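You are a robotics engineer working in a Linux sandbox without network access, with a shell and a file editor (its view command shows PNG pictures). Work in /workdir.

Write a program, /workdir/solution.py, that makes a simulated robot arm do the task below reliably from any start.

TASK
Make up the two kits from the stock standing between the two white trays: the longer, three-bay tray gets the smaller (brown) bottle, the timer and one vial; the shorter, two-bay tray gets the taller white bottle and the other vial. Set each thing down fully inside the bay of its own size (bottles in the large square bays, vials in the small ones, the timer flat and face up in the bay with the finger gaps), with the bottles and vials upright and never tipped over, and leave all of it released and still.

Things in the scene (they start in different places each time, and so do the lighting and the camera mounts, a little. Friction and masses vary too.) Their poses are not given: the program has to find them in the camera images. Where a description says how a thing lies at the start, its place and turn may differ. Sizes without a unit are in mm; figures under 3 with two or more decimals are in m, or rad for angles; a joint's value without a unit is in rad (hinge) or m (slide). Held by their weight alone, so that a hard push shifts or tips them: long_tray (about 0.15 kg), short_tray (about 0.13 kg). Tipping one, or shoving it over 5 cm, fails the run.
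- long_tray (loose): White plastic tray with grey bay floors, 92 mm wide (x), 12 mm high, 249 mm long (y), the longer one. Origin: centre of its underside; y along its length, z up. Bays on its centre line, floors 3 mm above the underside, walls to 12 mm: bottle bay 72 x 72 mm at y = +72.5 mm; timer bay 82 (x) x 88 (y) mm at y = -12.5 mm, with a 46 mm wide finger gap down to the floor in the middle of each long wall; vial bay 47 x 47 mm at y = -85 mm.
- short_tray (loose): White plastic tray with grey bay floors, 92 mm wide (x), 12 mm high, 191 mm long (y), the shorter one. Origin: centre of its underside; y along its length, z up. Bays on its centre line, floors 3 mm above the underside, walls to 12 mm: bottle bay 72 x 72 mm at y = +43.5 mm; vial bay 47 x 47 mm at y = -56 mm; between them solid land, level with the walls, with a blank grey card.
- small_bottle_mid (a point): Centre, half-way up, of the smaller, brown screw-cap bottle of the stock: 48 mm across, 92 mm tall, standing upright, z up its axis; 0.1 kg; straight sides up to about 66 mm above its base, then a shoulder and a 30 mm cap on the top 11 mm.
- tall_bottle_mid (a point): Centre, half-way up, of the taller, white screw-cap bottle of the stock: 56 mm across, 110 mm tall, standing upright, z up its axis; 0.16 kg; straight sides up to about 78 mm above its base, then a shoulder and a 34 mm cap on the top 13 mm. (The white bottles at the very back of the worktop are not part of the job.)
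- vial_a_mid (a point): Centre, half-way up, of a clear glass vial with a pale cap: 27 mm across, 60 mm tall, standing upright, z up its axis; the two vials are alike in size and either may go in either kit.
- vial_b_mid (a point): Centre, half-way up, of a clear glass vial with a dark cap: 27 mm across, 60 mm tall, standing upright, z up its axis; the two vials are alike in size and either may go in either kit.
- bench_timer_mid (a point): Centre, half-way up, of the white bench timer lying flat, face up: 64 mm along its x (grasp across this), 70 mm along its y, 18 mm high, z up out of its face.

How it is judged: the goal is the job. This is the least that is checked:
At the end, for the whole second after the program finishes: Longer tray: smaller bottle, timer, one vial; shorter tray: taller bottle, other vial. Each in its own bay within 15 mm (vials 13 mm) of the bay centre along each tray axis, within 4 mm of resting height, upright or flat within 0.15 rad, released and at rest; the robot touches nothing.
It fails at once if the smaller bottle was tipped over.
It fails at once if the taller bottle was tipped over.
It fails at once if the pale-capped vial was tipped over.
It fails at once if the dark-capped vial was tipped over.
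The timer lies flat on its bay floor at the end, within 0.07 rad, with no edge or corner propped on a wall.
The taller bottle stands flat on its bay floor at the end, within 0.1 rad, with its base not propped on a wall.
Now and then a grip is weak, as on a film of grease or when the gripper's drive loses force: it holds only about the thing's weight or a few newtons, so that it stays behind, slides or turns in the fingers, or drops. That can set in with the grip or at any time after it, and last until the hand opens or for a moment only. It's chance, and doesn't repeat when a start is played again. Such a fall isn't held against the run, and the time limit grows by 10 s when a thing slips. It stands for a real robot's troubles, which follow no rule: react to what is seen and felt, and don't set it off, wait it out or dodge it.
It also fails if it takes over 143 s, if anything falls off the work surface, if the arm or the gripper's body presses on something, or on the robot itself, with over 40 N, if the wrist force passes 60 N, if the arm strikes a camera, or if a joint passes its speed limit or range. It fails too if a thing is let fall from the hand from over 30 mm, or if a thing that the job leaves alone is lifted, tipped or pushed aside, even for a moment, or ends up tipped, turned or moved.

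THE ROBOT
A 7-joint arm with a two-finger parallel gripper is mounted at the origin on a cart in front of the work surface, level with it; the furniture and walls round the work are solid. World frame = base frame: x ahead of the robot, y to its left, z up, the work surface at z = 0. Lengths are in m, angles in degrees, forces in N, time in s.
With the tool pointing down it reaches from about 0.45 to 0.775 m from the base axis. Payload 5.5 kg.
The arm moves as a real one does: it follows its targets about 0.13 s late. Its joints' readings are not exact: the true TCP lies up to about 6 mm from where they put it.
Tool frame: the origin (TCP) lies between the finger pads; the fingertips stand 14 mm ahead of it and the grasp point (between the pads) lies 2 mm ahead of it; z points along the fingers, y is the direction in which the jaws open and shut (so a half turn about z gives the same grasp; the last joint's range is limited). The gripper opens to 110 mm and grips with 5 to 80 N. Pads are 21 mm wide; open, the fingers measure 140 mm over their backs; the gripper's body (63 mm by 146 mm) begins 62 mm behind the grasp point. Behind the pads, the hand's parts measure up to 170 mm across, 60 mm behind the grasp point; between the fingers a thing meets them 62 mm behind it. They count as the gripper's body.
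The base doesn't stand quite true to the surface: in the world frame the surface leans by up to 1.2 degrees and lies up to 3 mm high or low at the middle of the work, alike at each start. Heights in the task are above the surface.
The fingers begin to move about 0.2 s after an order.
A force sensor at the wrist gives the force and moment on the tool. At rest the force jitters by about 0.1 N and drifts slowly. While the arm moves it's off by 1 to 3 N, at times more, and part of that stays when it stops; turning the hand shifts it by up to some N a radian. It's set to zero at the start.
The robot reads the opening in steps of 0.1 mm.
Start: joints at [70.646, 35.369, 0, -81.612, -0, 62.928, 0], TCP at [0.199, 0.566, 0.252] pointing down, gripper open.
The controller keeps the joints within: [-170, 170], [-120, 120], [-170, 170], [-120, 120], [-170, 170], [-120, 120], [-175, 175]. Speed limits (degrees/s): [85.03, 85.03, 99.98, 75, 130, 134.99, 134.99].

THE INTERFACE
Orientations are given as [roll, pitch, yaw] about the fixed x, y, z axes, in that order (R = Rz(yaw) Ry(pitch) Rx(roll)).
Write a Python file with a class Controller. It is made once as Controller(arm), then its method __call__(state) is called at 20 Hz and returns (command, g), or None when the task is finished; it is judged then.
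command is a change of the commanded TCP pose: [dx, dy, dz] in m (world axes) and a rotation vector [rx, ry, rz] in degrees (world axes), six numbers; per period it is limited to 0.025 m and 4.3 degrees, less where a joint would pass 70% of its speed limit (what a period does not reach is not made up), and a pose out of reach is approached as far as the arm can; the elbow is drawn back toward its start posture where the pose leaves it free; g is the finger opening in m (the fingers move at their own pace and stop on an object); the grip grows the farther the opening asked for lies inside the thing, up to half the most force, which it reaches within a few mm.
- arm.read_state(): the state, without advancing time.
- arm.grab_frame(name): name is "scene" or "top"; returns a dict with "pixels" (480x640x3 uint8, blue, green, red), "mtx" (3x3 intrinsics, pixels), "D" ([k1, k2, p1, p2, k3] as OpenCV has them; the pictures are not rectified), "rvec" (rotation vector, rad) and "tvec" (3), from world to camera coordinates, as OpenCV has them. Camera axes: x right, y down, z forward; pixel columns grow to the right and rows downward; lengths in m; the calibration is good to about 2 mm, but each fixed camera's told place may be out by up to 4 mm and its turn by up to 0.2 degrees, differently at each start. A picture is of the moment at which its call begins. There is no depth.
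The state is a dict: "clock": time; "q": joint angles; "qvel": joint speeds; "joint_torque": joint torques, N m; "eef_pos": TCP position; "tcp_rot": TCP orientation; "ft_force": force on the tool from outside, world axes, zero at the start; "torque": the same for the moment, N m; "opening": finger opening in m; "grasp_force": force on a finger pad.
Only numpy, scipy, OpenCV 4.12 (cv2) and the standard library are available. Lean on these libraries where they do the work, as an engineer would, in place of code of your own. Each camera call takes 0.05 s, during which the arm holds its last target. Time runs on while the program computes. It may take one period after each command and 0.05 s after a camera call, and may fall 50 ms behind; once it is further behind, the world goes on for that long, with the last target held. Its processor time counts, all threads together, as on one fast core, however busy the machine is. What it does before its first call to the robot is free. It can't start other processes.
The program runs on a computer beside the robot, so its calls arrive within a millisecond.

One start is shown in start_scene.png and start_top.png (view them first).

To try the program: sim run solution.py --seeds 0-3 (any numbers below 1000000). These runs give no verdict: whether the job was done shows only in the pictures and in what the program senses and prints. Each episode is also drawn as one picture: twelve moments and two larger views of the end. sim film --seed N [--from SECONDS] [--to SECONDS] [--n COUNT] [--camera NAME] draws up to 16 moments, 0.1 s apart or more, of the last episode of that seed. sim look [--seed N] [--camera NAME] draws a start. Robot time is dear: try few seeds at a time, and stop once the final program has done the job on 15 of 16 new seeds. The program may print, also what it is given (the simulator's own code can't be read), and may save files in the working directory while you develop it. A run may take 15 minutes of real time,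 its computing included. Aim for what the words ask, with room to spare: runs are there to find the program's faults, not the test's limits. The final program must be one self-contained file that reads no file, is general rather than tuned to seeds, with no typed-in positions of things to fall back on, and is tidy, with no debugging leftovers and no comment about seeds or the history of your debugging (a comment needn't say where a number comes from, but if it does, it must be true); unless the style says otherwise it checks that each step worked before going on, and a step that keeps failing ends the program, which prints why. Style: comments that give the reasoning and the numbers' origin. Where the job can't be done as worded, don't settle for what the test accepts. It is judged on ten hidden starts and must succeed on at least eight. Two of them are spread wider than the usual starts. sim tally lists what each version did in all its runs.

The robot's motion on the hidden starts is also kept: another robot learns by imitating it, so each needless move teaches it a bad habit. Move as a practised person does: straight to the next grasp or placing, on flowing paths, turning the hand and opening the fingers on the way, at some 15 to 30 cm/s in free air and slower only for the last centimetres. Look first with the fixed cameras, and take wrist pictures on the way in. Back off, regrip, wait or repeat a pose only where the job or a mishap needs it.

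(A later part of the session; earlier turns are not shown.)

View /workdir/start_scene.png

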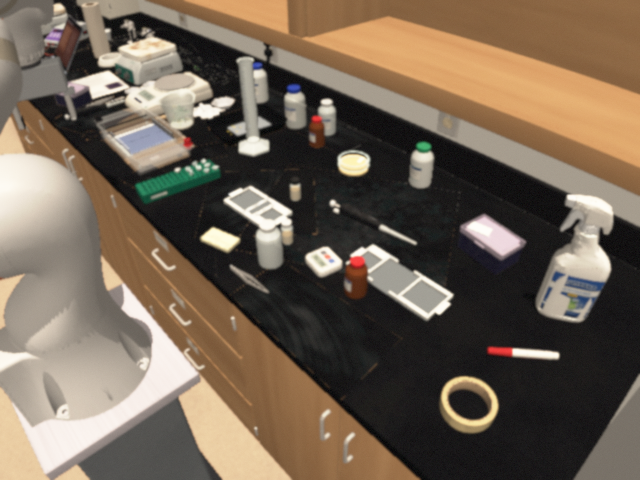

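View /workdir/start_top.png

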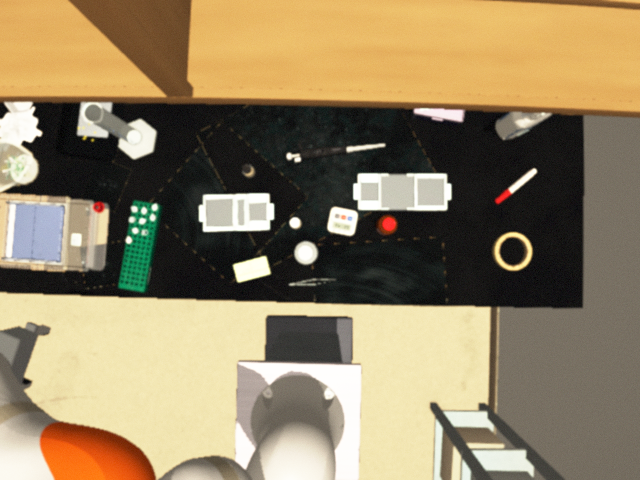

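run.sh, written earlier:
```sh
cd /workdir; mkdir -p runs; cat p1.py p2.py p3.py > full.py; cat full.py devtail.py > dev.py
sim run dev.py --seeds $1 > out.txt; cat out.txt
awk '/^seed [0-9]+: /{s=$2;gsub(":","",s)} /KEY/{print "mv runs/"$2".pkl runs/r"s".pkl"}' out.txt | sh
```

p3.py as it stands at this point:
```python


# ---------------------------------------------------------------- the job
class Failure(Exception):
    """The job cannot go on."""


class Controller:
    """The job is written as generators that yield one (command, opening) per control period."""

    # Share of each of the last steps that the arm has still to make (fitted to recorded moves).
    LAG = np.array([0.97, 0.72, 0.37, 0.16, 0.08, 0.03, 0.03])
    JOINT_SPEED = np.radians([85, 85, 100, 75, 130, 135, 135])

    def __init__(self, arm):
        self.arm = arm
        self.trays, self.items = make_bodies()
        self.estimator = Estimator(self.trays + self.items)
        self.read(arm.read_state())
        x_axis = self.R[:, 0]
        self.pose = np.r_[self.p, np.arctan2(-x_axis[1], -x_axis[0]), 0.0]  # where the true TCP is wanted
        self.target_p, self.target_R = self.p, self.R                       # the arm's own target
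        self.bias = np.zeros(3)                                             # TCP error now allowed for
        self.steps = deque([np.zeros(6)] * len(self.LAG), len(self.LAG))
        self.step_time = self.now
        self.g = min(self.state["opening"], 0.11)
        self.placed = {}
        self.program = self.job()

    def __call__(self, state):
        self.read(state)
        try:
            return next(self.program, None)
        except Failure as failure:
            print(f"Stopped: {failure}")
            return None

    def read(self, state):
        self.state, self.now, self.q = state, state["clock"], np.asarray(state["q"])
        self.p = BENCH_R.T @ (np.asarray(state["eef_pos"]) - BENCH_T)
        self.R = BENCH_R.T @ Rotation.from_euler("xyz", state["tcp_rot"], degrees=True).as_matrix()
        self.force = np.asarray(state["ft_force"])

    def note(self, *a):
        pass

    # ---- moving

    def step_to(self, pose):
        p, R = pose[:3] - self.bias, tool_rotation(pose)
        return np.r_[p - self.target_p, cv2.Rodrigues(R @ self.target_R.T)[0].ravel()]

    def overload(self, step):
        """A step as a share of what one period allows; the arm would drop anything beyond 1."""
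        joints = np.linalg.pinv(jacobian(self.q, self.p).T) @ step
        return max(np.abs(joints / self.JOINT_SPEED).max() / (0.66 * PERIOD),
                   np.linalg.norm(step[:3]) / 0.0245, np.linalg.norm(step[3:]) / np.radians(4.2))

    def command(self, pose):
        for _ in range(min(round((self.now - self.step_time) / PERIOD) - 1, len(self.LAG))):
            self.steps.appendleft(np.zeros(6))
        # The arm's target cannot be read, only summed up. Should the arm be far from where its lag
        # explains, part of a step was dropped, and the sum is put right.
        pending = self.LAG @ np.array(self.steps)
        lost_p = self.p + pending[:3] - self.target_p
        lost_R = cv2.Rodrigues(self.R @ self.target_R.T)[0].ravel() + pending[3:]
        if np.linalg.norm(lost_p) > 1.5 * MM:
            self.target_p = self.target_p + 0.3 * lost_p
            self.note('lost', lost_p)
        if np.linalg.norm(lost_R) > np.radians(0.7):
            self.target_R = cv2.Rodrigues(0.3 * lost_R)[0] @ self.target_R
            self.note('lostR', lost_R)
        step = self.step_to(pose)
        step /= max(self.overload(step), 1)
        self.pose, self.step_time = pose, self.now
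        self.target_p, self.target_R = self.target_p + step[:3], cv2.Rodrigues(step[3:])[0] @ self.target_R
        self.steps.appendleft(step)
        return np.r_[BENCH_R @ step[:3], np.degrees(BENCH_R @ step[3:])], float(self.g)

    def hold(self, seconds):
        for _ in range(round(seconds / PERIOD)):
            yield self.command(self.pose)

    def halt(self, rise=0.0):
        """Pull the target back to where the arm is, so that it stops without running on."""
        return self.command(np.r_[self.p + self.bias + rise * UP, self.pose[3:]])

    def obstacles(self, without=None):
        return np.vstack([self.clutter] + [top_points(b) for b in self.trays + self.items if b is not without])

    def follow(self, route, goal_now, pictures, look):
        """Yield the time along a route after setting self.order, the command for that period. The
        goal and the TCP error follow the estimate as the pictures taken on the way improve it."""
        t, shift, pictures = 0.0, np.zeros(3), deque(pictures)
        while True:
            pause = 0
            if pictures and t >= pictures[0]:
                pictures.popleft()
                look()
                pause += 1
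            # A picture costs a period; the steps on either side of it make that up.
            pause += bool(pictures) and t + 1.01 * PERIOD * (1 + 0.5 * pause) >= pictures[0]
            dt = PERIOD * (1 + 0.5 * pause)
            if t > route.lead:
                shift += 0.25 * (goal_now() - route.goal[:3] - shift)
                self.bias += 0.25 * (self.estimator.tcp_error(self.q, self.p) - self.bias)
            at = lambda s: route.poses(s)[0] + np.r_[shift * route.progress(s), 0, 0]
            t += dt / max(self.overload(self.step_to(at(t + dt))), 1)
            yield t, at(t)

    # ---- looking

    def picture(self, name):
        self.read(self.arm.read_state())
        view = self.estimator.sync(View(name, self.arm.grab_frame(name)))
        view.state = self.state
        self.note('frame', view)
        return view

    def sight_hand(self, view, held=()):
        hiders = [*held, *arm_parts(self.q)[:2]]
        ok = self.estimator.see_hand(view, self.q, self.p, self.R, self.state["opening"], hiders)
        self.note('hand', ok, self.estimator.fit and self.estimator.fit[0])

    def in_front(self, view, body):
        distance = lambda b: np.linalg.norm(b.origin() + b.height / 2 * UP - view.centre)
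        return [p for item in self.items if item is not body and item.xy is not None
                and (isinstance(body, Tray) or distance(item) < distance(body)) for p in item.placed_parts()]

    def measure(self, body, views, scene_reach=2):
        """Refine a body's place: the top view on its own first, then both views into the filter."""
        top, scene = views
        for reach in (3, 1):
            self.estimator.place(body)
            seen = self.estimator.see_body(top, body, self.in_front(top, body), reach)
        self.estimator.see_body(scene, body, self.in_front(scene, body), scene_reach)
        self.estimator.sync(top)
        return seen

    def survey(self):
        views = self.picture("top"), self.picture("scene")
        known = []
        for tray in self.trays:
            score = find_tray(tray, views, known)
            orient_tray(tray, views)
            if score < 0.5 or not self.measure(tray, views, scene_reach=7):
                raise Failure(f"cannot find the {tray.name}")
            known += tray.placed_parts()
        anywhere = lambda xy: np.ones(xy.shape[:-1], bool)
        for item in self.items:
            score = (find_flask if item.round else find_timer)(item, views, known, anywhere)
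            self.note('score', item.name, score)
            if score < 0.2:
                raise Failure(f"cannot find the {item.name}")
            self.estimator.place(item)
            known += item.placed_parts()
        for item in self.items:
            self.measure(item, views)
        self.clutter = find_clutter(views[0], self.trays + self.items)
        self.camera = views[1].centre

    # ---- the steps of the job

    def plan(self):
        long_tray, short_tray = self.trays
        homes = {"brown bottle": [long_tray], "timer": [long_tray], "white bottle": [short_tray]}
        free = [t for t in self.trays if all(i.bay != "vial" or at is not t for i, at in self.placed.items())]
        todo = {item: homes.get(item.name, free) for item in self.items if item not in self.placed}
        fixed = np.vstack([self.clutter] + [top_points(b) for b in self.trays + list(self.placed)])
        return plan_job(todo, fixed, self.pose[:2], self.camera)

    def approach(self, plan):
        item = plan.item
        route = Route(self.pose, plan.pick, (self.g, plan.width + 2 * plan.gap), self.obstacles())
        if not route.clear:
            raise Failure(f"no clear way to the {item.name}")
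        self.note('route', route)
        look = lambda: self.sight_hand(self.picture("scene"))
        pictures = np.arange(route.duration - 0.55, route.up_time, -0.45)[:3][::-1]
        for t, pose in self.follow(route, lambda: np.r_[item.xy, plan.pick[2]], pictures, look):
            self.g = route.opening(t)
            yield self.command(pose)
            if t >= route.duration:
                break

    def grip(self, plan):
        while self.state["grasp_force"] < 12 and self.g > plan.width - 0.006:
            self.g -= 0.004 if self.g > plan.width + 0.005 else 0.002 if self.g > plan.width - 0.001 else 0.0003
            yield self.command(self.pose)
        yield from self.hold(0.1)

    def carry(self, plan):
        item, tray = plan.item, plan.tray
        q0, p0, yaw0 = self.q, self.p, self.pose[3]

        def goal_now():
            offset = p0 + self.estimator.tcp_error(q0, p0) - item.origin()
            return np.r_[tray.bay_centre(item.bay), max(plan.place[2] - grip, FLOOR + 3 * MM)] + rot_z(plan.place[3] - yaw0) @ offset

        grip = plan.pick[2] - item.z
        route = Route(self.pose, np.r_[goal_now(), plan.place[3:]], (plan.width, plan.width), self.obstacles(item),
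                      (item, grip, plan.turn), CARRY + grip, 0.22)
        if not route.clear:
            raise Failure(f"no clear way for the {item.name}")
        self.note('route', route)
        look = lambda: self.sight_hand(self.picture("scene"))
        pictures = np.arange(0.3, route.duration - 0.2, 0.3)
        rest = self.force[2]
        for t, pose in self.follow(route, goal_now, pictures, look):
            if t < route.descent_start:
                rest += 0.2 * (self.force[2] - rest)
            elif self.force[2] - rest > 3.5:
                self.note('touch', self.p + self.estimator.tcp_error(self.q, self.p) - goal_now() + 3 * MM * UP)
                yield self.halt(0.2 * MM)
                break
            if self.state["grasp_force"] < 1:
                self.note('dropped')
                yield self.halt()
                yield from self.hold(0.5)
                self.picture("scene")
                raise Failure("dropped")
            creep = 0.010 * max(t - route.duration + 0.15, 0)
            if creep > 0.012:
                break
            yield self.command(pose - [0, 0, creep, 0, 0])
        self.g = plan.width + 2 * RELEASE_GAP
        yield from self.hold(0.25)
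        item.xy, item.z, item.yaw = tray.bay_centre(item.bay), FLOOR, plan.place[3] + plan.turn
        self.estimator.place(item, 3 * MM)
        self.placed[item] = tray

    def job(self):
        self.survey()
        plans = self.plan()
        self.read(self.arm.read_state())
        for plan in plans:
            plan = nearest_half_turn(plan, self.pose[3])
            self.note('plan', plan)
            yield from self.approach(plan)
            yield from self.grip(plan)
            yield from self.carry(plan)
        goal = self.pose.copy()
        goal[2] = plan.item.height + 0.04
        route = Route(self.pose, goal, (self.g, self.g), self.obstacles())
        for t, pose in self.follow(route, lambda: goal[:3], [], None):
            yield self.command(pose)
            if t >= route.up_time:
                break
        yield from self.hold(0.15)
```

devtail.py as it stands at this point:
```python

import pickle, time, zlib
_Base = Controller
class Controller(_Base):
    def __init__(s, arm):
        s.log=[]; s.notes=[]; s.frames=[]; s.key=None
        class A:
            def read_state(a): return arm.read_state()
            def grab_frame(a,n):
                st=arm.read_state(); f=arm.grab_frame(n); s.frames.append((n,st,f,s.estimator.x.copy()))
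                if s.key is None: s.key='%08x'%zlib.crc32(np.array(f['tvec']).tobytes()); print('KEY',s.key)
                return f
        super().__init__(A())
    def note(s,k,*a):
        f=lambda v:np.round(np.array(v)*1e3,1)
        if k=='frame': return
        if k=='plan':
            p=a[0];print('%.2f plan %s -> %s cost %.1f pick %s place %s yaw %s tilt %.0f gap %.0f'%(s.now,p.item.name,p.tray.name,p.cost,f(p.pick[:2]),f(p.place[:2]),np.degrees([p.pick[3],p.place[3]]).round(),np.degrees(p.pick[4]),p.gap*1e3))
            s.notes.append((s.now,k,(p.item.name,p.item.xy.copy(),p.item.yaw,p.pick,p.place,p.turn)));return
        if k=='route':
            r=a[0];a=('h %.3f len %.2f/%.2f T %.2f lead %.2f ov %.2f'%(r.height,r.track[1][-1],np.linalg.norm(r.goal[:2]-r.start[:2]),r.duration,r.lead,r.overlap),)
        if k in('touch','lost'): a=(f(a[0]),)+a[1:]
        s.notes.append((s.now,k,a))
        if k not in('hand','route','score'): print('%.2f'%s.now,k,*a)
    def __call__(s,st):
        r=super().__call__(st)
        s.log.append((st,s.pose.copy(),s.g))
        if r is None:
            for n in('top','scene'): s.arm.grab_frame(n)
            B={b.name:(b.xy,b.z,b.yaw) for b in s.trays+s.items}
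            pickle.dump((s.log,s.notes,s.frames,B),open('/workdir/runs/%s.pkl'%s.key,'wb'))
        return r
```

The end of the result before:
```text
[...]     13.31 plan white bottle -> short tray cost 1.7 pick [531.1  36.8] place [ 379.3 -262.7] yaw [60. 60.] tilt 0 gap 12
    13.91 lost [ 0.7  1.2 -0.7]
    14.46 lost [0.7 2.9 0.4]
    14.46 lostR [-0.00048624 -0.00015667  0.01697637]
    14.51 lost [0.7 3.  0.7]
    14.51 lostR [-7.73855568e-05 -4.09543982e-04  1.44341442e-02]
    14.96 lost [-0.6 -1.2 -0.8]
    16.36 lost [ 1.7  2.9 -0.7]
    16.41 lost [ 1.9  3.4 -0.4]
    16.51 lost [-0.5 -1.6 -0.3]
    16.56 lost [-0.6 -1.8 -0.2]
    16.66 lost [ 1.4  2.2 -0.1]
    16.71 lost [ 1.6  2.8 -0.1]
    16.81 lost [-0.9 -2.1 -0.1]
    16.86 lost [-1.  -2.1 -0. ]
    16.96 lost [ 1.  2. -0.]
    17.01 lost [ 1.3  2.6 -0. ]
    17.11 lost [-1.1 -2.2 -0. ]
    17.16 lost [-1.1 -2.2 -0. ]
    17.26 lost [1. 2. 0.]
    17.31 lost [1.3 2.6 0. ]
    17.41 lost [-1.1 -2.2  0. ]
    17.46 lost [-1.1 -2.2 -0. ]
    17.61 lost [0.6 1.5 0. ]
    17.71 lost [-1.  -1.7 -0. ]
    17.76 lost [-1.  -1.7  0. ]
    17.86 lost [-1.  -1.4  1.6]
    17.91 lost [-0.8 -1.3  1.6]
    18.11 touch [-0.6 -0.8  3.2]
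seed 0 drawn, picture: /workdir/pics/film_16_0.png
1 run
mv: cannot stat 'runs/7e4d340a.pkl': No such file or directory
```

```bash
cd /workdir; python3 - <<'E'
s=open('p3.py').read()
s=s.replace("""        view = self.estimator.sync(View(name, self.arm.grab_frame(name)))
        view.state = self.state
        self.note('frame', view)
        return view
""","""        view = self.estimator.sync(View(name, self.arm.grab_frame(name)))
        view.q, view.tcp, view.tool, view.opening = self.q, self.p, self.R, self.state["opening"]
        self.read(self.arm.read_state())
        return view
""").replace("arm_parts(self.q)[:2]]","arm_parts(view.q)[:2]]").replace("see_hand(view, self.q, self.p, self.R, self.state[\"opening\"], hiders)","see_hand(view, view.q, view.tcp, view.tool, view.opening, hiders)")
open('p3.py','w').write(s)
E
cat > devtail.py <<'E'

import pickle, time, zlib
_Base = Controller
class Controller(_Base):
    def __init__(s, arm):
        s.fh=None
        class A:
            def read_state(a): return arm.read_state()
            def grab_frame(a,n):
                st=arm.read_state(); f=arm.grab_frame(n)
                if s.fh is None:
                    key='%08x'%zlib.crc32(np.array(f['tvec']).tobytes()); print('KEY',key); s.fh=open('/workdir/runs/%s.pkl'%key,'wb',0)
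                s.out('frame',n,st,f,s.estimator.x.copy(),{b.name:(b.xy,b.z,b.yaw) for b in s.trays+s.items})
                return f
        super().__init__(A())
    def out(s,*a): s.fh.write(pickle.dumps(a))
    def note(s,k,*a):
        f=lambda v:np.round(np.array(v)*1e3,1)
        if k=='plan':
            p=a[0];print('%.2f plan %s -> %s cost %.1f pick %s place %s yaw %s tilt %.0f gap %.0f'%(s.now,p.item.name,p.tray.name,p.cost,f(p.pick[:2]),f(p.place[:2]),np.degrees([p.pick[3],p.place[3]]).round(),np.degrees(p.pick[4]),p.gap*1e3))
            s.out('note',s.now,k,(p.item.name,p.item.xy.copy(),p.item.yaw,p.pick,p.place,p.turn));return
        if k=='route':
            r=a[0];a=('h %.3f len %.2f/%.2f T %.2f lead %.2f ov %.2f'%(r.height,r.track[1][-1],np.linalg.norm(r.goal[:2]-r.start[:2]),r.duration,r.lead,r.overlap),)
        if k in('touch','lost'): a=(f(a[0]),)+a[1:]
        s.out('note',s.now,k,a)
        if k not in('hand','route','score','held'): print('%.2f'%s.now,k,*a)
    def __call__(s,st):
        r=super().__call__(st)
        s.out('log',st,s.pose.copy(),s.g,s.bias.copy())
        if r is None:
            for n in('top','scene'): s.arm.grab_frame(n)
        return r
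E
cat > rd.py <<'E'
import pickle,sys,numpy as np
def load(s):
    f=open(f'runs/r{s}.pkl','rb');o=[]
    while True:
        try:o.append(pickle.load(f))
        except Exception:return o
if __name__=='__main__':
    np.set_printoptions(suppress=True,linewidth=200)
    t0,t1=map(float,sys.argv[2:4])
    for r in load(sys.argv[1]):
        if r[0]=='log' and t0<=r[1]['clock']<=t1:
            st=r[1];print('%.2f'%st['clock'],(st['eef_pos']*1e3).round(1),'cmd z %.1f'%(r[2][2]*1e3),'F',st['ft_force'].round(1),'op %.1f g %.1f gf %.1f'%(st['opening']*1e3,r[3]*1e3,st['grasp_force']))
        if r[0]=='note' and t0<=r[1]<=t1 and r[2]!='plan': print('   NOTE %.2f'%r[1],r[2],*r[3])
E
bash run.sh 0; python3 rd.py 0 13 19
```

```text
seed 0: ran (32.02 s, 0.53 s of it while the program computed)
  peaks (forces smoothed over 0.04 s; joint_speed as a share of its limit): {'wrist_N': 44.09, 'joint_speed': 0.63}
  printed:
    KEY 7e4d340a
    0.62 plan dark vial -> short tray cost 2.2 pick [459.6  20.6] place [ 389.  -361.7] yaw [30. 30.] tilt 0 gap 12
    7.28 touch [0.1 0.  0.1]
    7.58 plan timer -> long tray cost 3.0 pick [494.7 -92.1] place [465.5 226. ] yaw [101.  97.] tilt 0 gap 12
    13.07 touch [-0.  -0.   0.2]
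    13.38 plan white bottle -> short tray cost 1.7 pick [531.1  36.8] place [ 379.3 -262.7] yaw [60. 60.] tilt 0 gap 12
    18.48 touch [ 0.   0.1 -0.5]
    18.77 plan brown bottle -> long tray cost 2.3 pick [ 529.9 -298. ] place [475.2 141.5] yaw [45. 45.] tilt 0 gap 12
    24.32 touch [-0.  -0.  -0.2]
    24.62 plan pale vial -> long tray cost 2.0 pick [646.6  91.1] place [457.2 298. ] yaw [60. 75.] tilt 9 gap 12
    29.57 touch [-0.6  0.3 -0.4]
seed 0 drawn, picture: /workdir/pics/film_17_0.png
1 run
13.03 [466.  225.1  19.7] cmd z 20.8 F [-2.1 -0.4 -1. ] op 63.0 g 60.8 gf 40.0
   NOTE 13.07 touch [-0.  -0.   0.2]
13.07 [466.  225.1  19.1] cmd z 22.2 F [-3.5 -1.  14.9] op 63.0 g 60.8 gf 40.2
13.12 [466.  225.1  19. ] cmd z 22.2 F [-9.3 -3.2 32.9] op 63.0 g 78.0 gf 40.4
13.18 [466.  225.1  19.1] cmd z 22.2 F [-6.1 -1.9 13.6] op 63.0 g 78.0 gf 40.1
13.22 [466.  225.1  19.2] cmd z 22.2 F [-2.7 -0.3  1.3] op 63.0 g 78.0 gf 40.0
13.28 [466.  225.1  19.2] cmd z 22.2 F [-2.2  0.1 -0.2] op 63.0 g 78.0 gf 40.0
13.32 [466.  225.1  19.3] cmd z 22.2 F [-2.2 -0.1 -0.6] op 63.0 g 78.0 gf 40.0
   NOTE 13.38 route h 0.114 len 0.21/0.20 T 1.59 lead 0.10 ov 0.34
13.38 [466.  225.1  19.3] cmd z 22.4 F [-2.1 -0.1 -0.1] op 70.8 g 78.0 gf 0.0
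13.43 [466.  225.1  19.3] cmd z 23.8 F [-2.2 -0.1 -0.1] op 75.5 g 78.0 gf 0.0
13.47 [466.  225.1  19.4] cmd z 27.3 F [-2.4 -0.1 -0.5] op 77.1 g 78.0 gf 0.0
13.53 [465.9 225.1  19.9] cmd z 33.4 F [-2.3  0.  -1.1] op 77.7 g 78.0 gf 0.0
13.57 [465.9 225.   21.5] cmd z 42.2 F [-2.3  0.  -2.1] op 77.9 g 78.0 gf 0.0
13.62 [465.9 224.7  24.8] cmd z 53.1 F [-2.9  0.4 -2.8] op 78.0 g 78.0 gf 0.0
13.68 [466.1 224.   30.3] cmd z 65.1 F [-2.6  1.1 -2.4] op 78.0 g 78.0 gf 0.0
13.72 [466.8 222.3  38.2] cmd z 77.4 F [-3.6  1.6 -2.2] op 78.0 g 78.0 gf 0.0
13.78 [468.1 219.2  47.9] cmd z 89.0 F [-3.2  1.3 -0.7] op 78.0 g 78.0 gf 0.0
13.82 [470.3 214.6  59. ] cmd z 98.8 F [-4.   1.5 -0.8] op 78.0 g 78.0 gf 0.0
13.88 [473.5 208.2  70.6] cmd z 106.3 F [-3.8  1.8  0. ] op 78.0 g 78.0 gf 0.0
13.93 [477.9 200.2  81.7] cmd z 111.0 F [-3.4  0.7  1.4] op 78.0 g 78.0 gf 0.0
13.97 [483.4 190.9  91.7] cmd z 113.3 F [-3.6  1.2  3.6] op 78.0 g 78.0 gf 0.0
14.03 [489.8 180.5  99.7] cmd z 114.0 F [-3.   0.3  2.3] op 78.0 g 78.0 gf 0.0
14.07 [496.7 169.5 105.5] cmd z 114.0 F [-1.2  1.1  3.1] op 78.0 g 80.0 gf 0.0
14.12 [503.8 158.1 109.2] cmd z 114.0 F [-1.   0.8  1.7] op 78.0 g 80.0 gf 0.0
14.18 [510.8 146.3 111.3] cmd z 114.0 F [-0.9  1.2  1.1] op 78.0 g 80.0 gf 0.0
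14.22 [517.5 134.2 112.4] cmd z 114.0 F [0.3 1.  0.1] op 78.0 g 80.0 gf 0.0
14.28 [523.4 121.7 113. ] cmd z 114.0 F [0.6 0.1 0. ] op 78.0 g 80.0 gf 0.0
14.32 [528.3 108.8 113.5] cmd z 114.0 F [ 1.1  0.7 -0.2] op 79.3 g 80.0 gf 0.0
14.38 [532.   95.8 113.8] cmd z 113.5 F [ 1.6 -1.1  0.3] op 79.7 g 80.0 gf 0.0
   NOTE 14.47 hand True [0.06653643 0.4261499 ]
14.43 [534.1  83.  114.1] cmd z 109.5 F [ 1.4  0.4 -0.4] op 79.9 g 80.0 gf 0.0
14.53 [534.6  60.7 114. ] cmd z 104.1 F [ 1.3 -1.8  1.5] op 80.0 g 80.0 gf 0.0
14.57 [534.   53.4 112.9] cmd z 96.7 F [ 1.  -1.2  2. ] op 80.0 g 80.0 gf 0.0
14.62 [533.   47.1 110. ] cmd z 88.0 F [ 0.5 -2.2  1.8] op 80.0 g 80.0 gf 0.0
14.68 [532.2  42.5 105.2] cmd z 79.4 F [ 0.5 -1.8  1.6] op 80.0 g 80.0 gf 0.0
14.72 [531.6  39.7  98.8] cmd z 71.9 F [ 0.6 -2.   1.3] op 80.0 g 80.0 gf 0.0
14.78 [531.3  38.   91.3] cmd z 66.5 F [ 0.8 -1.1  1. ] op 80.0 g 80.0 gf 0.0
14.82 [531.1  37.1  83.6] cmd z 63.3 F [ 0.2 -0.4 -0.6] op 80.0 g 80.0 gf 0.0
14.88 [531.   36.7  76.5] cmd z 62.1 F [ 0.8 -0.9 -2. ] op 80.0 g 80.0 gf 0.0
14.93 [530.9  36.4  70.9] cmd z 62.0 F [ 0.8 -0.7 -2.2] op 80.0 g 80.0 gf 0.0
14.97 [530.9  36.3  67.2] cmd z 62.0 F [ 0.6 -0.  -1.7] op 80.0 g 76.0 gf 0.0
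15.03 [530.9  36.3  64.9] cmd z 62.0 F [ 0.7 -0.4 -1.2] op 80.0 g 72.0 gf 0.0
15.07 [530.9  36.2  63.9] cmd z 62.0 F [ 0.7 -0.2 -0.4] op 80.0 g 68.0 gf 0.0
15.12 [530.9  36.2  63.4] cmd z 62.0 F [ 0.7 -0.2 -0.2] op 80.0 g 64.0 gf 0.0
15.18 [531.   36.2  63.1] cmd z 62.0 F [ 0.8 -0.2  0. ] op 80.0 g 60.0 gf 0.0
15.22 [531.   36.2  63. ] cmd z 62.0 F [ 0.7 -0.2  0.2] op 77.5 g 58.0 gf 0.0
15.28 [531.   36.2  63. ] cmd z 62.0 F [ 0.9 -0.3  0. ] op 73.9 g 56.0 gf 0.0
15.32 [531.   36.2  63. ] cmd z 62.0 F [ 0.8 -0.2  0.1] op 70.1 g 54.0 gf 0.0
15.38 [531.   36.2  63. ] cmd z 62.0 F [ 0.8 -0.2  0.1] op 66.1 g 53.7 gf 0.0
15.43 [531.   36.2  63. ] cmd z 62.0 F [ 0.8 -0.3  0.2] op 62.2 g 53.4 gf 0.0
15.47 [531.   36.2  63. ] cmd z 62.0 F [ 0.8 -0.3  0.1] op 59.4 g 53.1 gf 0.0
15.53 [531.   36.2  63. ] cmd z 62.0 F [ 0.7 -0.3  0. ] op 57.2 g 52.8 gf 0.0
15.57 [531.1  36.2  63. ] cmd z 62.0 F [ 0.9 -0.6  0.2] op 55.2 g 52.5 gf 0.2
15.62 [531.   36.2  63. ] cmd z 62.0 F [ 1.1 -0.1  0.1] op 54.4 g 52.5 gf 15.0
15.68 [531.   36.2  63. ] cmd z 62.0 F [ 1.1 -0.3  0.2] op 54.1 g 52.5 gf 28.5
   NOTE 15.72 route h 0.092 len 0.34/0.34 T 2.42 lead 0.25 ov 0.32
15.72 [531.   36.2  63. ] cmd z 62.3 F [ 0.9 -0.3  0.2] op 54.0 g 52.5 gf 37.7
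15.78 [531.   36.2  63. ] cmd z 64.5 F [ 0.9 -0.2 -0.7] op 54.0 g 52.5 gf 40.0
15.82 [531.   36.2  63.1] cmd z 69.2 F [ 0.8 -0.3 -2.8] op 54.0 g 52.5 gf 40.0
15.88 [530.9  36.2  63.9] cmd z 76.0 F [ 0.9 -0.3 -3.6] op 54.0 g 52.5 gf 40.0
15.93 [530.8  36.3  66.1] cmd z 83.0 F [ 1.1 -0.1 -4.6] op 54.0 g 52.5 gf 40.0
15.97 [530.7  36.3  70.1] cmd z 90.2 F [ 0.8  0.  -3.9] op 54.0 g 52.5 gf 40.0
   NOTE 16.07 hand True [-0.03017815  0.19527856]
16.02 [530.7  36.4  75.6] cmd z 92.0 F [ 1.1 -0.7 -3. ] op 54.0 g 52.5 gf 40.0
16.12 [530.8  36.4  86.6] cmd z 92.0 F [ 1.6  0.4 -0.6] op 54.0 g 52.5 gf 40.0
16.18 [530.5  35.8  89.6] cmd z 92.0 F [ 1.3  0.9 -0.9] op 54.0 g 52.5 gf 40.0
16.23 [529.5  34.3  91.3] cmd z 92.0 F [ 1.8  1.  -1.4] op 54.0 g 52.5 gf 40.0
16.27 [528.2  31.5  92.3] cmd z 92.0 F [ 1.8  1.1 -1.8] op 54.0 g 52.5 gf 40.0
   NOTE 16.38 hand True [-0.00015857  0.02571152]
16.32 [526.   27.3  92.7] cmd z 92.0 F [ 2.6  2.8 -2. ] op 54.0 g 52.5 gf 40.0
16.43 [519.5  14.3  93.1] cmd z 92.0 F [ 1.   0.7 -2. ] op 54.0 g 52.5 gf 40.0
16.48 [515.9   7.1  93.2] cmd z 92.0 F [ 1.9  2.4 -2.1] op 54.0 g 52.5 gf 40.0
16.52 [511.1  -2.5  93.4] cmd z 92.0 F [ 1.1  1.1 -1.9] op 54.0 g 52.5 gf 40.0
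16.57 [506.  -12.7  93.5] cmd z 92.0 F [ 0.6 -0.1 -2.2] op 54.0 g 52.5 gf 40.0
   NOTE 16.68 hand True [-0.03424428 -0.05984912]
16.62 [500.7 -23.3  93.6] cmd z 92.0 F [ 1.8  1.9 -2.6] op 54.0 g 52.5 gf 40.0
16.73 [489.9 -44.6  93.8] cmd z 92.0 F [ 0.9  0.8 -2.4] op 54.0 g 52.5 gf 40.0
16.77 [485.2 -53.8  93.9] cmd z 92.0 F [ 1.2  1.7 -1.8] op 54.0 g 52.5 gf 40.0
16.82 [479.8 -64.5  94. ] cmd z 92.0 F [ 1.3  0.4 -1.5] op 54.0 g 52.5 gf 40.0
16.88 [474.4 -75.3  94.1] cmd z 92.0 F [ 1.2 -0.5 -1.8] op 54.0 g 52.5 gf 40.0
   NOTE 16.98 hand True [-0.07775163 -0.1633277 ]
16.93 [468.9 -86.1  94.2] cmd z 92.0 F [ 2.1  1.4 -2.4] op 54.0 g 52.5 gf 40.0
17.02 [ 458.  -107.5   94.5] cmd z 92.0 F [ 0.7  0.2 -1.5] op 54.0 g 52.5 gf 40.0
17.07 [ 453.3 -116.8   94.6] cmd z 92.0 F [ 2.1  0.8 -1.5] op 54.0 g 52.5 gf 40.0
17.12 [ 447.9 -127.5   94.7] cmd z 92.0 F [ 0.7  0.3 -0.9] op 54.0 g 52.5 gf 40.0
17.18 [ 442.4 -138.3   94.8] cmd z 92.0 F [ 0.8 -0.1 -1.7] op 54.0 g 52.5 gf 40.0
   NOTE 17.27 hand True [-0.03785182 -0.25870801]
17.23 [ 437.  -149.1   94.9] cmd z 92.0 F [ 1.9  1.3 -2.5] op 54.0 g 52.5 gf 40.0
17.32 [ 426.1 -170.5   95.1] cmd z 92.0 F [ 0.4  0.4 -2.2] op 54.0 g 52.5 gf 40.0
17.38 [ 421.4 -179.8   95.2] cmd z 92.0 F [ 1.5  1.2 -2.8] op 54.0 g 52.5 gf 40.0
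17.43 [ 416.1 -190.5   95.4] cmd z 92.0 F [ 0.7  0.  -2.8] op 54.0 g 52.5 gf 40.0
17.48 [ 410.5 -201.3   95.4] cmd z 92.0 F [ 1.4  0.3 -2.9] op 54.0 g 52.5 gf 40.0
   NOTE 17.57 hand True [-0.06138239 -0.32330818]
17.52 [ 405.1 -211.9   95.6] cmd z 91.9 F [ 1.4  1.8 -3. ] op 54.0 g 52.5 gf 40.0
17.62 [ 394.9 -231.8   95.8] cmd z 91.3 F [ 0.5 -0.5 -2.6] op 54.0 g 52.5 gf 40.0
17.68 [ 391.1 -239.3   95.8] cmd z 89.7 F [ 0.2  0.3 -2. ] op 54.0 g 52.5 gf 40.0
17.73 [ 387.4 -246.5   95.7] cmd z 87.0 F [-0.5 -1.7 -1.7] op 54.0 g 52.5 gf 40.0
17.77 [ 384.4 -252.4   95. ] cmd z 81.2 F [-0.1 -1.7 -1.4] op 54.0 g 52.5 gf 40.0
   NOTE 17.88 hand True [ 0.00365815 -0.12372037]
17.82 [ 382.2 -256.7   93.6] cmd z 75.0 F [ 0.4 -1.7 -0.2] op 54.0 g 52.5 gf 40.0
17.93 [ 379.9 -261.3   88. ] cmd z 71.7 F [ 0.4 -0.6 -1.1] op 54.0 g 52.5 gf 40.0
17.98 [ 379.5 -262.2   84.7] cmd z 69.1 F [ 0.4 -0.3 -1.4] op 54.0 g 52.5 gf 40.0
18.02 [ 379.3 -262.7   81. ] cmd z 67.5 F [ 0.6 -0.5 -2.5] op 54.0 g 52.5 gf 40.0
18.07 [ 379.2 -262.9   77.7] cmd z 66.6 F [ 0.9  0.  -2.6] op 54.0 g 52.5 gf 40.0
18.12 [ 379.2 -263.    74.9] cmd z 66.1 F [ 0.7 -0.2 -3.1] op 54.0 g 52.5 gf 40.0
18.18 [ 379.1 -263.    73. ] cmd z 65.6 F [ 0.9 -0.3 -3. ] op 54.0 g 52.5 gf 40.0
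18.23 [ 379.1 -263.1   71.7] cmd z 65.1 F [ 0.7 -0.6 -2.5] op 54.0 g 52.5 gf 40.0
18.27 [ 379.2 -263.1   70.8] cmd z 64.6 F [ 0.8 -0.3 -2.2] op 54.0 g 52.5 gf 40.0
18.32 [ 379.2 -263.1   70.1] cmd z 64.1 F [ 1.  -0.3 -2. ] op 54.0 g 52.5 gf 40.0
18.38 [ 379.2 -263.2   69.6] cmd z 63.6 F [ 0.9 -0.2 -1.8] op 54.0 g 52.5 gf 40.0
18.43 [ 379.2 -263.2   69. ] cmd z 63.1 F [ 0.8 -0.2 -1.8] op 54.0 g 52.5 gf 40.0
   NOTE 18.48 touch [ 0.   0.1 -0.5]
18.48 [ 379.3 -263.1   68.7] cmd z 64.6 F [-3.   7.3 33.1] op 54.0 g 52.5 gf 40.1
18.52 [ 379.3 -263.1   68.5] cmd z 64.6 F [-7.4  8.9 51.7] op 54.0 g 70.0 gf 40.2
18.57 [ 379.3 -263.1   68.7] cmd z 64.6 F [-4.6  5.4 27.2] op 54.0 g 70.0 gf 40.1
18.62 [ 379.3 -263.1   68.8] cmd z 64.6 F [-2.   2.6 10.8] op 54.0 g 70.0 gf 40.0
18.68 [ 379.3 -263.1   68.8] cmd z 64.6 F [-0.2  0.9  4.3] op 54.0 g 70.0 gf 40.0
18.73 [ 379.3 -263.1   68.8] cmd z 64.6 F [0.1 0.6 2.3] op 54.0 g 70.0 gf 40.0
   NOTE 18.77 route h 0.143 len 0.15/0.15 T 1.56 lead 0.25 ov 0.54
18.77 [ 379.3 -263.1   68.8] cmd z 64.8 F [ 0.8 -0.3  0.1] op 62.0 g 70.0 gf 0.0
18.82 [ 379.3 -263.1   68.9] cmd z 66.3 F [ 0.9 -0.3 -0.1] op 67.2 g 70.0 gf 0.0
18.88 [ 379.3 -263.1   68.9] cmd z 69.9 F [ 0.8 -0.2 -0.5] op 69.0 g 70.0 gf 0.0
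18.93 [ 379.2 -263.    69.5] cmd z 76.2 F [ 1.  -0.3 -1.1] op 69.7 g 70.0 gf 0.0
18.98 [ 379.2 -263.    71.1] cmd z 85.0 F [ 0.6 -0.3 -2.1] op 69.8 g 70.0 gf 0.0
```

```bash
cd /workdir; cat p1.py p2.py p3.py > probe3.py; cat >> probe3.py <<'E'
_B=Controller
class Controller(_B):
    def carry(s,plan):
        yield from s.hold(.3); w=s.state['opening']; out=[]
        for d in np.arange(-1.5,1.0,.3):
            s.g=w+d*1e-3; yield from s.hold(.4); out.append('%.1f:%.1f(%.1f)'%(d,s.state['grasp_force'],(s.state['opening']-w)*1e3))
        print(plan.item.name,round(w*1e3,1),*out)
        s.g=w-.0003; yield from s.hold(.4); F=[]; f0=s.force[2]; gf=s.state['grasp_force']
        for i in range(8):
            F.append(round(float(s.force[2]-f0),1))
            if F[-1]>30: break
            yield s.command(s.pose-[0,0,.0003,0,0])
        print('press',gf,F); yield s.halt(.0005)
        s.g=plan.width+.014; yield from s.hold(.3)
        s.n=getattr(s,'n',0)+1
        if s.n==3: raise Failure('done')
E
sim run probe3.py --seeds 0
```

View /workdir/pics/film_17_0.png

```text
seed 0: ran (25.15 s, 0.5 s of it while the program computed)
  peaks (forces smoothed over 0.04 s; joint_speed as a share of its limit): {'wrist_N': 41.61, 'joint_speed': 0.59}
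  printed:
    dark vial 26.4 -1.5:40.0(0.0) -1.2:40.0(0.0) -0.9:38.3(0.0) -0.6:29.6(0.1) -0.3:21.2(0.1) 0.0:13.2(0.3) 0.3:5.8(0.4) 0.6:0.2(0.7) 0.9:0.0(0.9)
    press 21.23539924621582 [0.0, 0.6, 8.5, 20.5, 34.2]
    timer 63.0 -1.5:40.0(0.0) -1.2:40.0(0.0) -0.9:39.4(0.0) -0.6:31.3(0.1) -0.3:13.4(0.4) 0.0:16.6(0.4) 0.3:10.1(0.5) 0.6:4.4(0.7) 0.9:0.6(0.9)
    press 23.52888238071117 [0.0, 0.9, 7.8, 18.6, 30.4]
    white bottle 54.0 -1.5:40.0(0.0) -1.2:40.0(0.0) -0.9:39.0(0.0) -0.6:30.4(0.1) -0.3:22.2(0.3) 0.0:14.4(0.4) 0.3:7.6(0.5) 0.6:2.3(0.7) 0.9:0.1(0.9)
    press 22.138624666258693 [0.0, 0.8, 7.0, 16.6, 27.0, 38.0]
    Stopped: done
seed 0 drawn, picture: /workdir/pics/film_18_0.png
1 run
```

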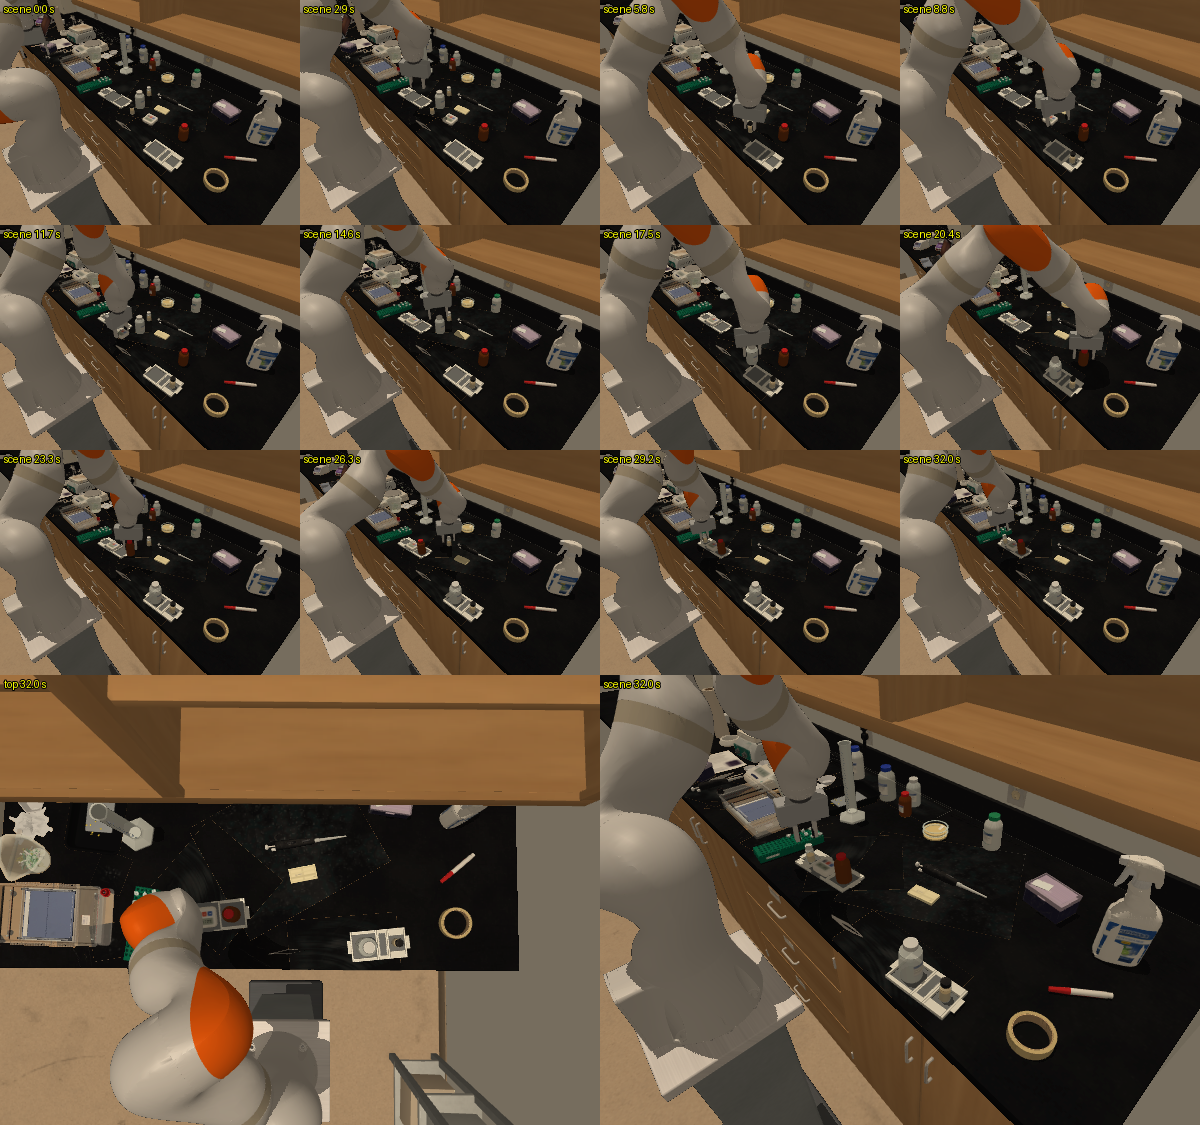

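```bash
cd /workdir; python3 - <<'E'
s=open('p3.py').read()
s=s.replace("""            if t < route.descent_start:
""","""            if t < route.descent_start - 0.15:
                firm = self.state["opening"]
            else:
                self.g = firm + 0.15 * MM
            if t < route.descent_start:
""").replace("self.halt(0.2 * MM)","self.halt(0.5 * MM)")
s=s.replace("""        rest = self.force[2]
""","""        rest = self.force[2]
        self.g = plan.width - 6 * MM
""")
open('p3.py','w').write(s)
E
bash run.sh 1-6 | grep -v -E "KEY|drawn"
```

```text
seed 1: ran (29.64 s, 0.54 s of it while the program computed)
  peaks (forces smoothed over 0.04 s; joint_speed as a share of its limit): {'wrist_N': 25.53, 'joint_speed': 0.68}
  printed:
    0.64 plan timer -> long tray cost 2.8 pick [467.1 -20. ] place [ 397.2 -296.7] yaw [60. 98.] tilt 0 gap 12
    7.39 touch [ 0.1  0.  -0. ]
    7.69 plan brown bottle -> long tray cost 1.4 pick [ 429.7 -103. ] place [ 408.5 -380.9] yaw [60. 60.] tilt 0 gap 12
    12.49 touch [0.  0.1 0. ]
    12.79 plan dark vial -> long tray cost 0.9 pick [ 533.6 -162.7] place [ 387.6 -224.8] yaw [60. 75.] tilt 0 gap 12
    17.14 touch [ 0.   0.  -0.5]
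    17.44 plan pale vial -> short tray cost 1.9 pick [ 600.1 -200.5] place [605.5 156.1] yaw [60. 60.] tilt 0 gap 12
    22.74 touch [-0.3 -0.1 -0. ]
    23.04 plan white bottle -> short tray cost 0.7 pick [489.  191.1] place [608.3 255.6] yaw [75. 75.] tilt 0 gap 12
    27.09 touch [-0.5 -0.1  0.1]
seed 2: ran (17.97 s, 0.62 s of it while the program computed)
  peaks (forces smoothed over 0.04 s; joint_speed as a share of its limit): {'wrist_N': 23.51, 'joint_speed': 0.56}
  printed:
    0.72 plan timer -> long tray cost 2.4 pick [562.   37.1] place [444.9 241.2] yaw [79. 83.] tilt 0 gap 12
    6.97 touch [-0.  -0.  -0.2]
    7.27 plan dark vial -> long tray cost 1.6 pick [512.1 116.7] place [453.8 313.2] yaw [135. 105.] tilt 0 gap 12
    11.77 touch [ 0.  -0.   0.1]
    12.07 plan white bottle -> short tray cost 0.8 pick [ 632.  -108.6] place [ 619.2 -261.7] yaw [60. 60.] tilt 0 gap 12
    15.97 dropped
    Stopped: dropped
seed 3: ran (15.37 s, 0.57 s of it while the program computed)
  peaks (forces smoothed over 0.04 s; joint_speed as a share of its limit): {'wrist_N': 13.86, 'joint_speed': 0.57}
  printed:
    0.68 plan white bottle -> short tray cost 2.3 pick [ 384.  -202.6] place [595.4 197.5] yaw [60. 60.] tilt 0 gap 12
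    8.22 touch [-0.1 -0.   0.8]
    8.53 plan pale vial -> short tray cost 2.7 pick [ 509.1 -169.5] place [585.4  98.5] yaw [60. 60.] tilt 0 gap 12
    13.38 dropped
    Stopped: dropped
seed 4: ran (30.55 s, 0.55 s of it while the program computed)
  peaks (forces smoothed over 0.04 s; joint_speed as a share of its limit): {'wrist_N': 22.32, 'joint_speed': 0.53}
  printed:
    0.65 plan pale vial -> short tray cost 2.4 pick [418.5  18.2] place [ 447.5 -350.1] yaw [75. 75.] tilt -9 gap 12
    7.10 touch [0.  0.  0.1]
    7.40 plan timer -> long tray cost 2.6 pick [555.9  -3.9] place [608.3 255.1] yaw [75. 83.] tilt 0 gap 12
    12.75 touch [-0.1 -0.   0.1]
    13.05 plan white bottle -> short tray cost 3.1 pick [532.  103.4] place [ 457.5 -251.1] yaw [60. 60.] tilt 0 gap 12
    18.45 touch [ 0.   0.1 -0.3]
    18.75 plan brown bottle -> long tray cost 1.5 pick [ 496.3 -103.3] place [597.3 170.8] yaw [60. 60.] tilt 0 gap 12
    23.50 touch [-0.  -0.1  0.1]
    23.80 plan dark vial -> long tray cost 1.9 pick [688.2 191.9] place [617.6 327. ] yaw [30. 45.] tilt 17 gap 12
    28.10 touch [ 0.2  0.1 -0.1]
seed 5: ran (30.13 s, 0.48 s of it while the program computed)
  peaks (forces smoothed over 0.04 s; joint_speed as a share of its limit): {'wrist_N': 21.09, 'joint_speed': 0.62}
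  printed:
    0.58 plan white bottle -> short tray cost 0.8 pick [531.3 159.7] place [406.2 248.5] yaw [60. 60.] tilt 0 gap 12
    5.88 touch [ 0.  -0.  -0.3]
    6.18 plan pale vial -> short tray cost 1.1 pick [611.2 143.2] place [419.  149.8] yaw [60. 60.] tilt 0 gap 12
    10.98 touch [-0.2  0.1 -0.7]
    11.28 plan timer -> long tray cost 1.4 pick [ 359.9 -317. ] place [ 602.5 -267. ] yaw [62. 90.] tilt 0 gap 12
    16.98 touch [-1.1 -0.1  0.1]
    17.28 plan dark vial -> long tray cost 1.3 pick [544.1  39.8] place [ 602.6 -194.5] yaw [75. 75.] tilt 0 gap 12
    22.28 touch [-0.9 -0.  -0.1]
    22.58 plan brown bottle -> long tray cost 1.5 pick [459.4 -94.1] place [ 602.5 -352. ] yaw [60. 60.] tilt 0 gap 12
    26.93 lost [-1.4  0.8 -0.1]
    27.58 touch [-1.   0.5  0.2]
seed 6: ran (33.62 s, 0.53 s of it while the program computed)
  peaks (forces smoothed over 0.04 s; joint_speed as a share of its limit): {'wrist_N': 22.87, 'joint_speed': 0.68}
  printed:
    0.62 plan timer -> long tray cost 3.0 pick [536.  -92.8] place [502.6 242.6] yaw [73. 88.] tilt 0 gap 12
    7.58 touch [-0.1 -0.   0.1]
    7.88 plan pale vial -> long tray cost 2.6 pick [ 502.  -172.3] place [505.2 315.1] yaw [60. 60.] tilt 0 gap 12
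    14.43 touch [-0.1 -0.   0.4]
    14.72 plan white bottle -> short tray cost 1.8 pick [579.1  73.6] place [ 418.4 -234.5] yaw [60. 60.] tilt 0 gap 12
    20.18 touch [-0.   0.1 -0.5]
    20.48 plan brown bottle -> long tray cost 2.4 pick [ 551.8 -308.4] place [499.5 157.7] yaw [45. 45.] tilt 0 gap 12
    26.18 touch [-0.  -0.  -0.4]
    26.48 plan dark vial -> short tray cost 2.1 pick [ 663.4 -181.4] place [ 413.7 -333.9] yaw [45. 45.] tilt 9 gap 12
    31.62 dropped
    Stopped: dropped
6 run
```

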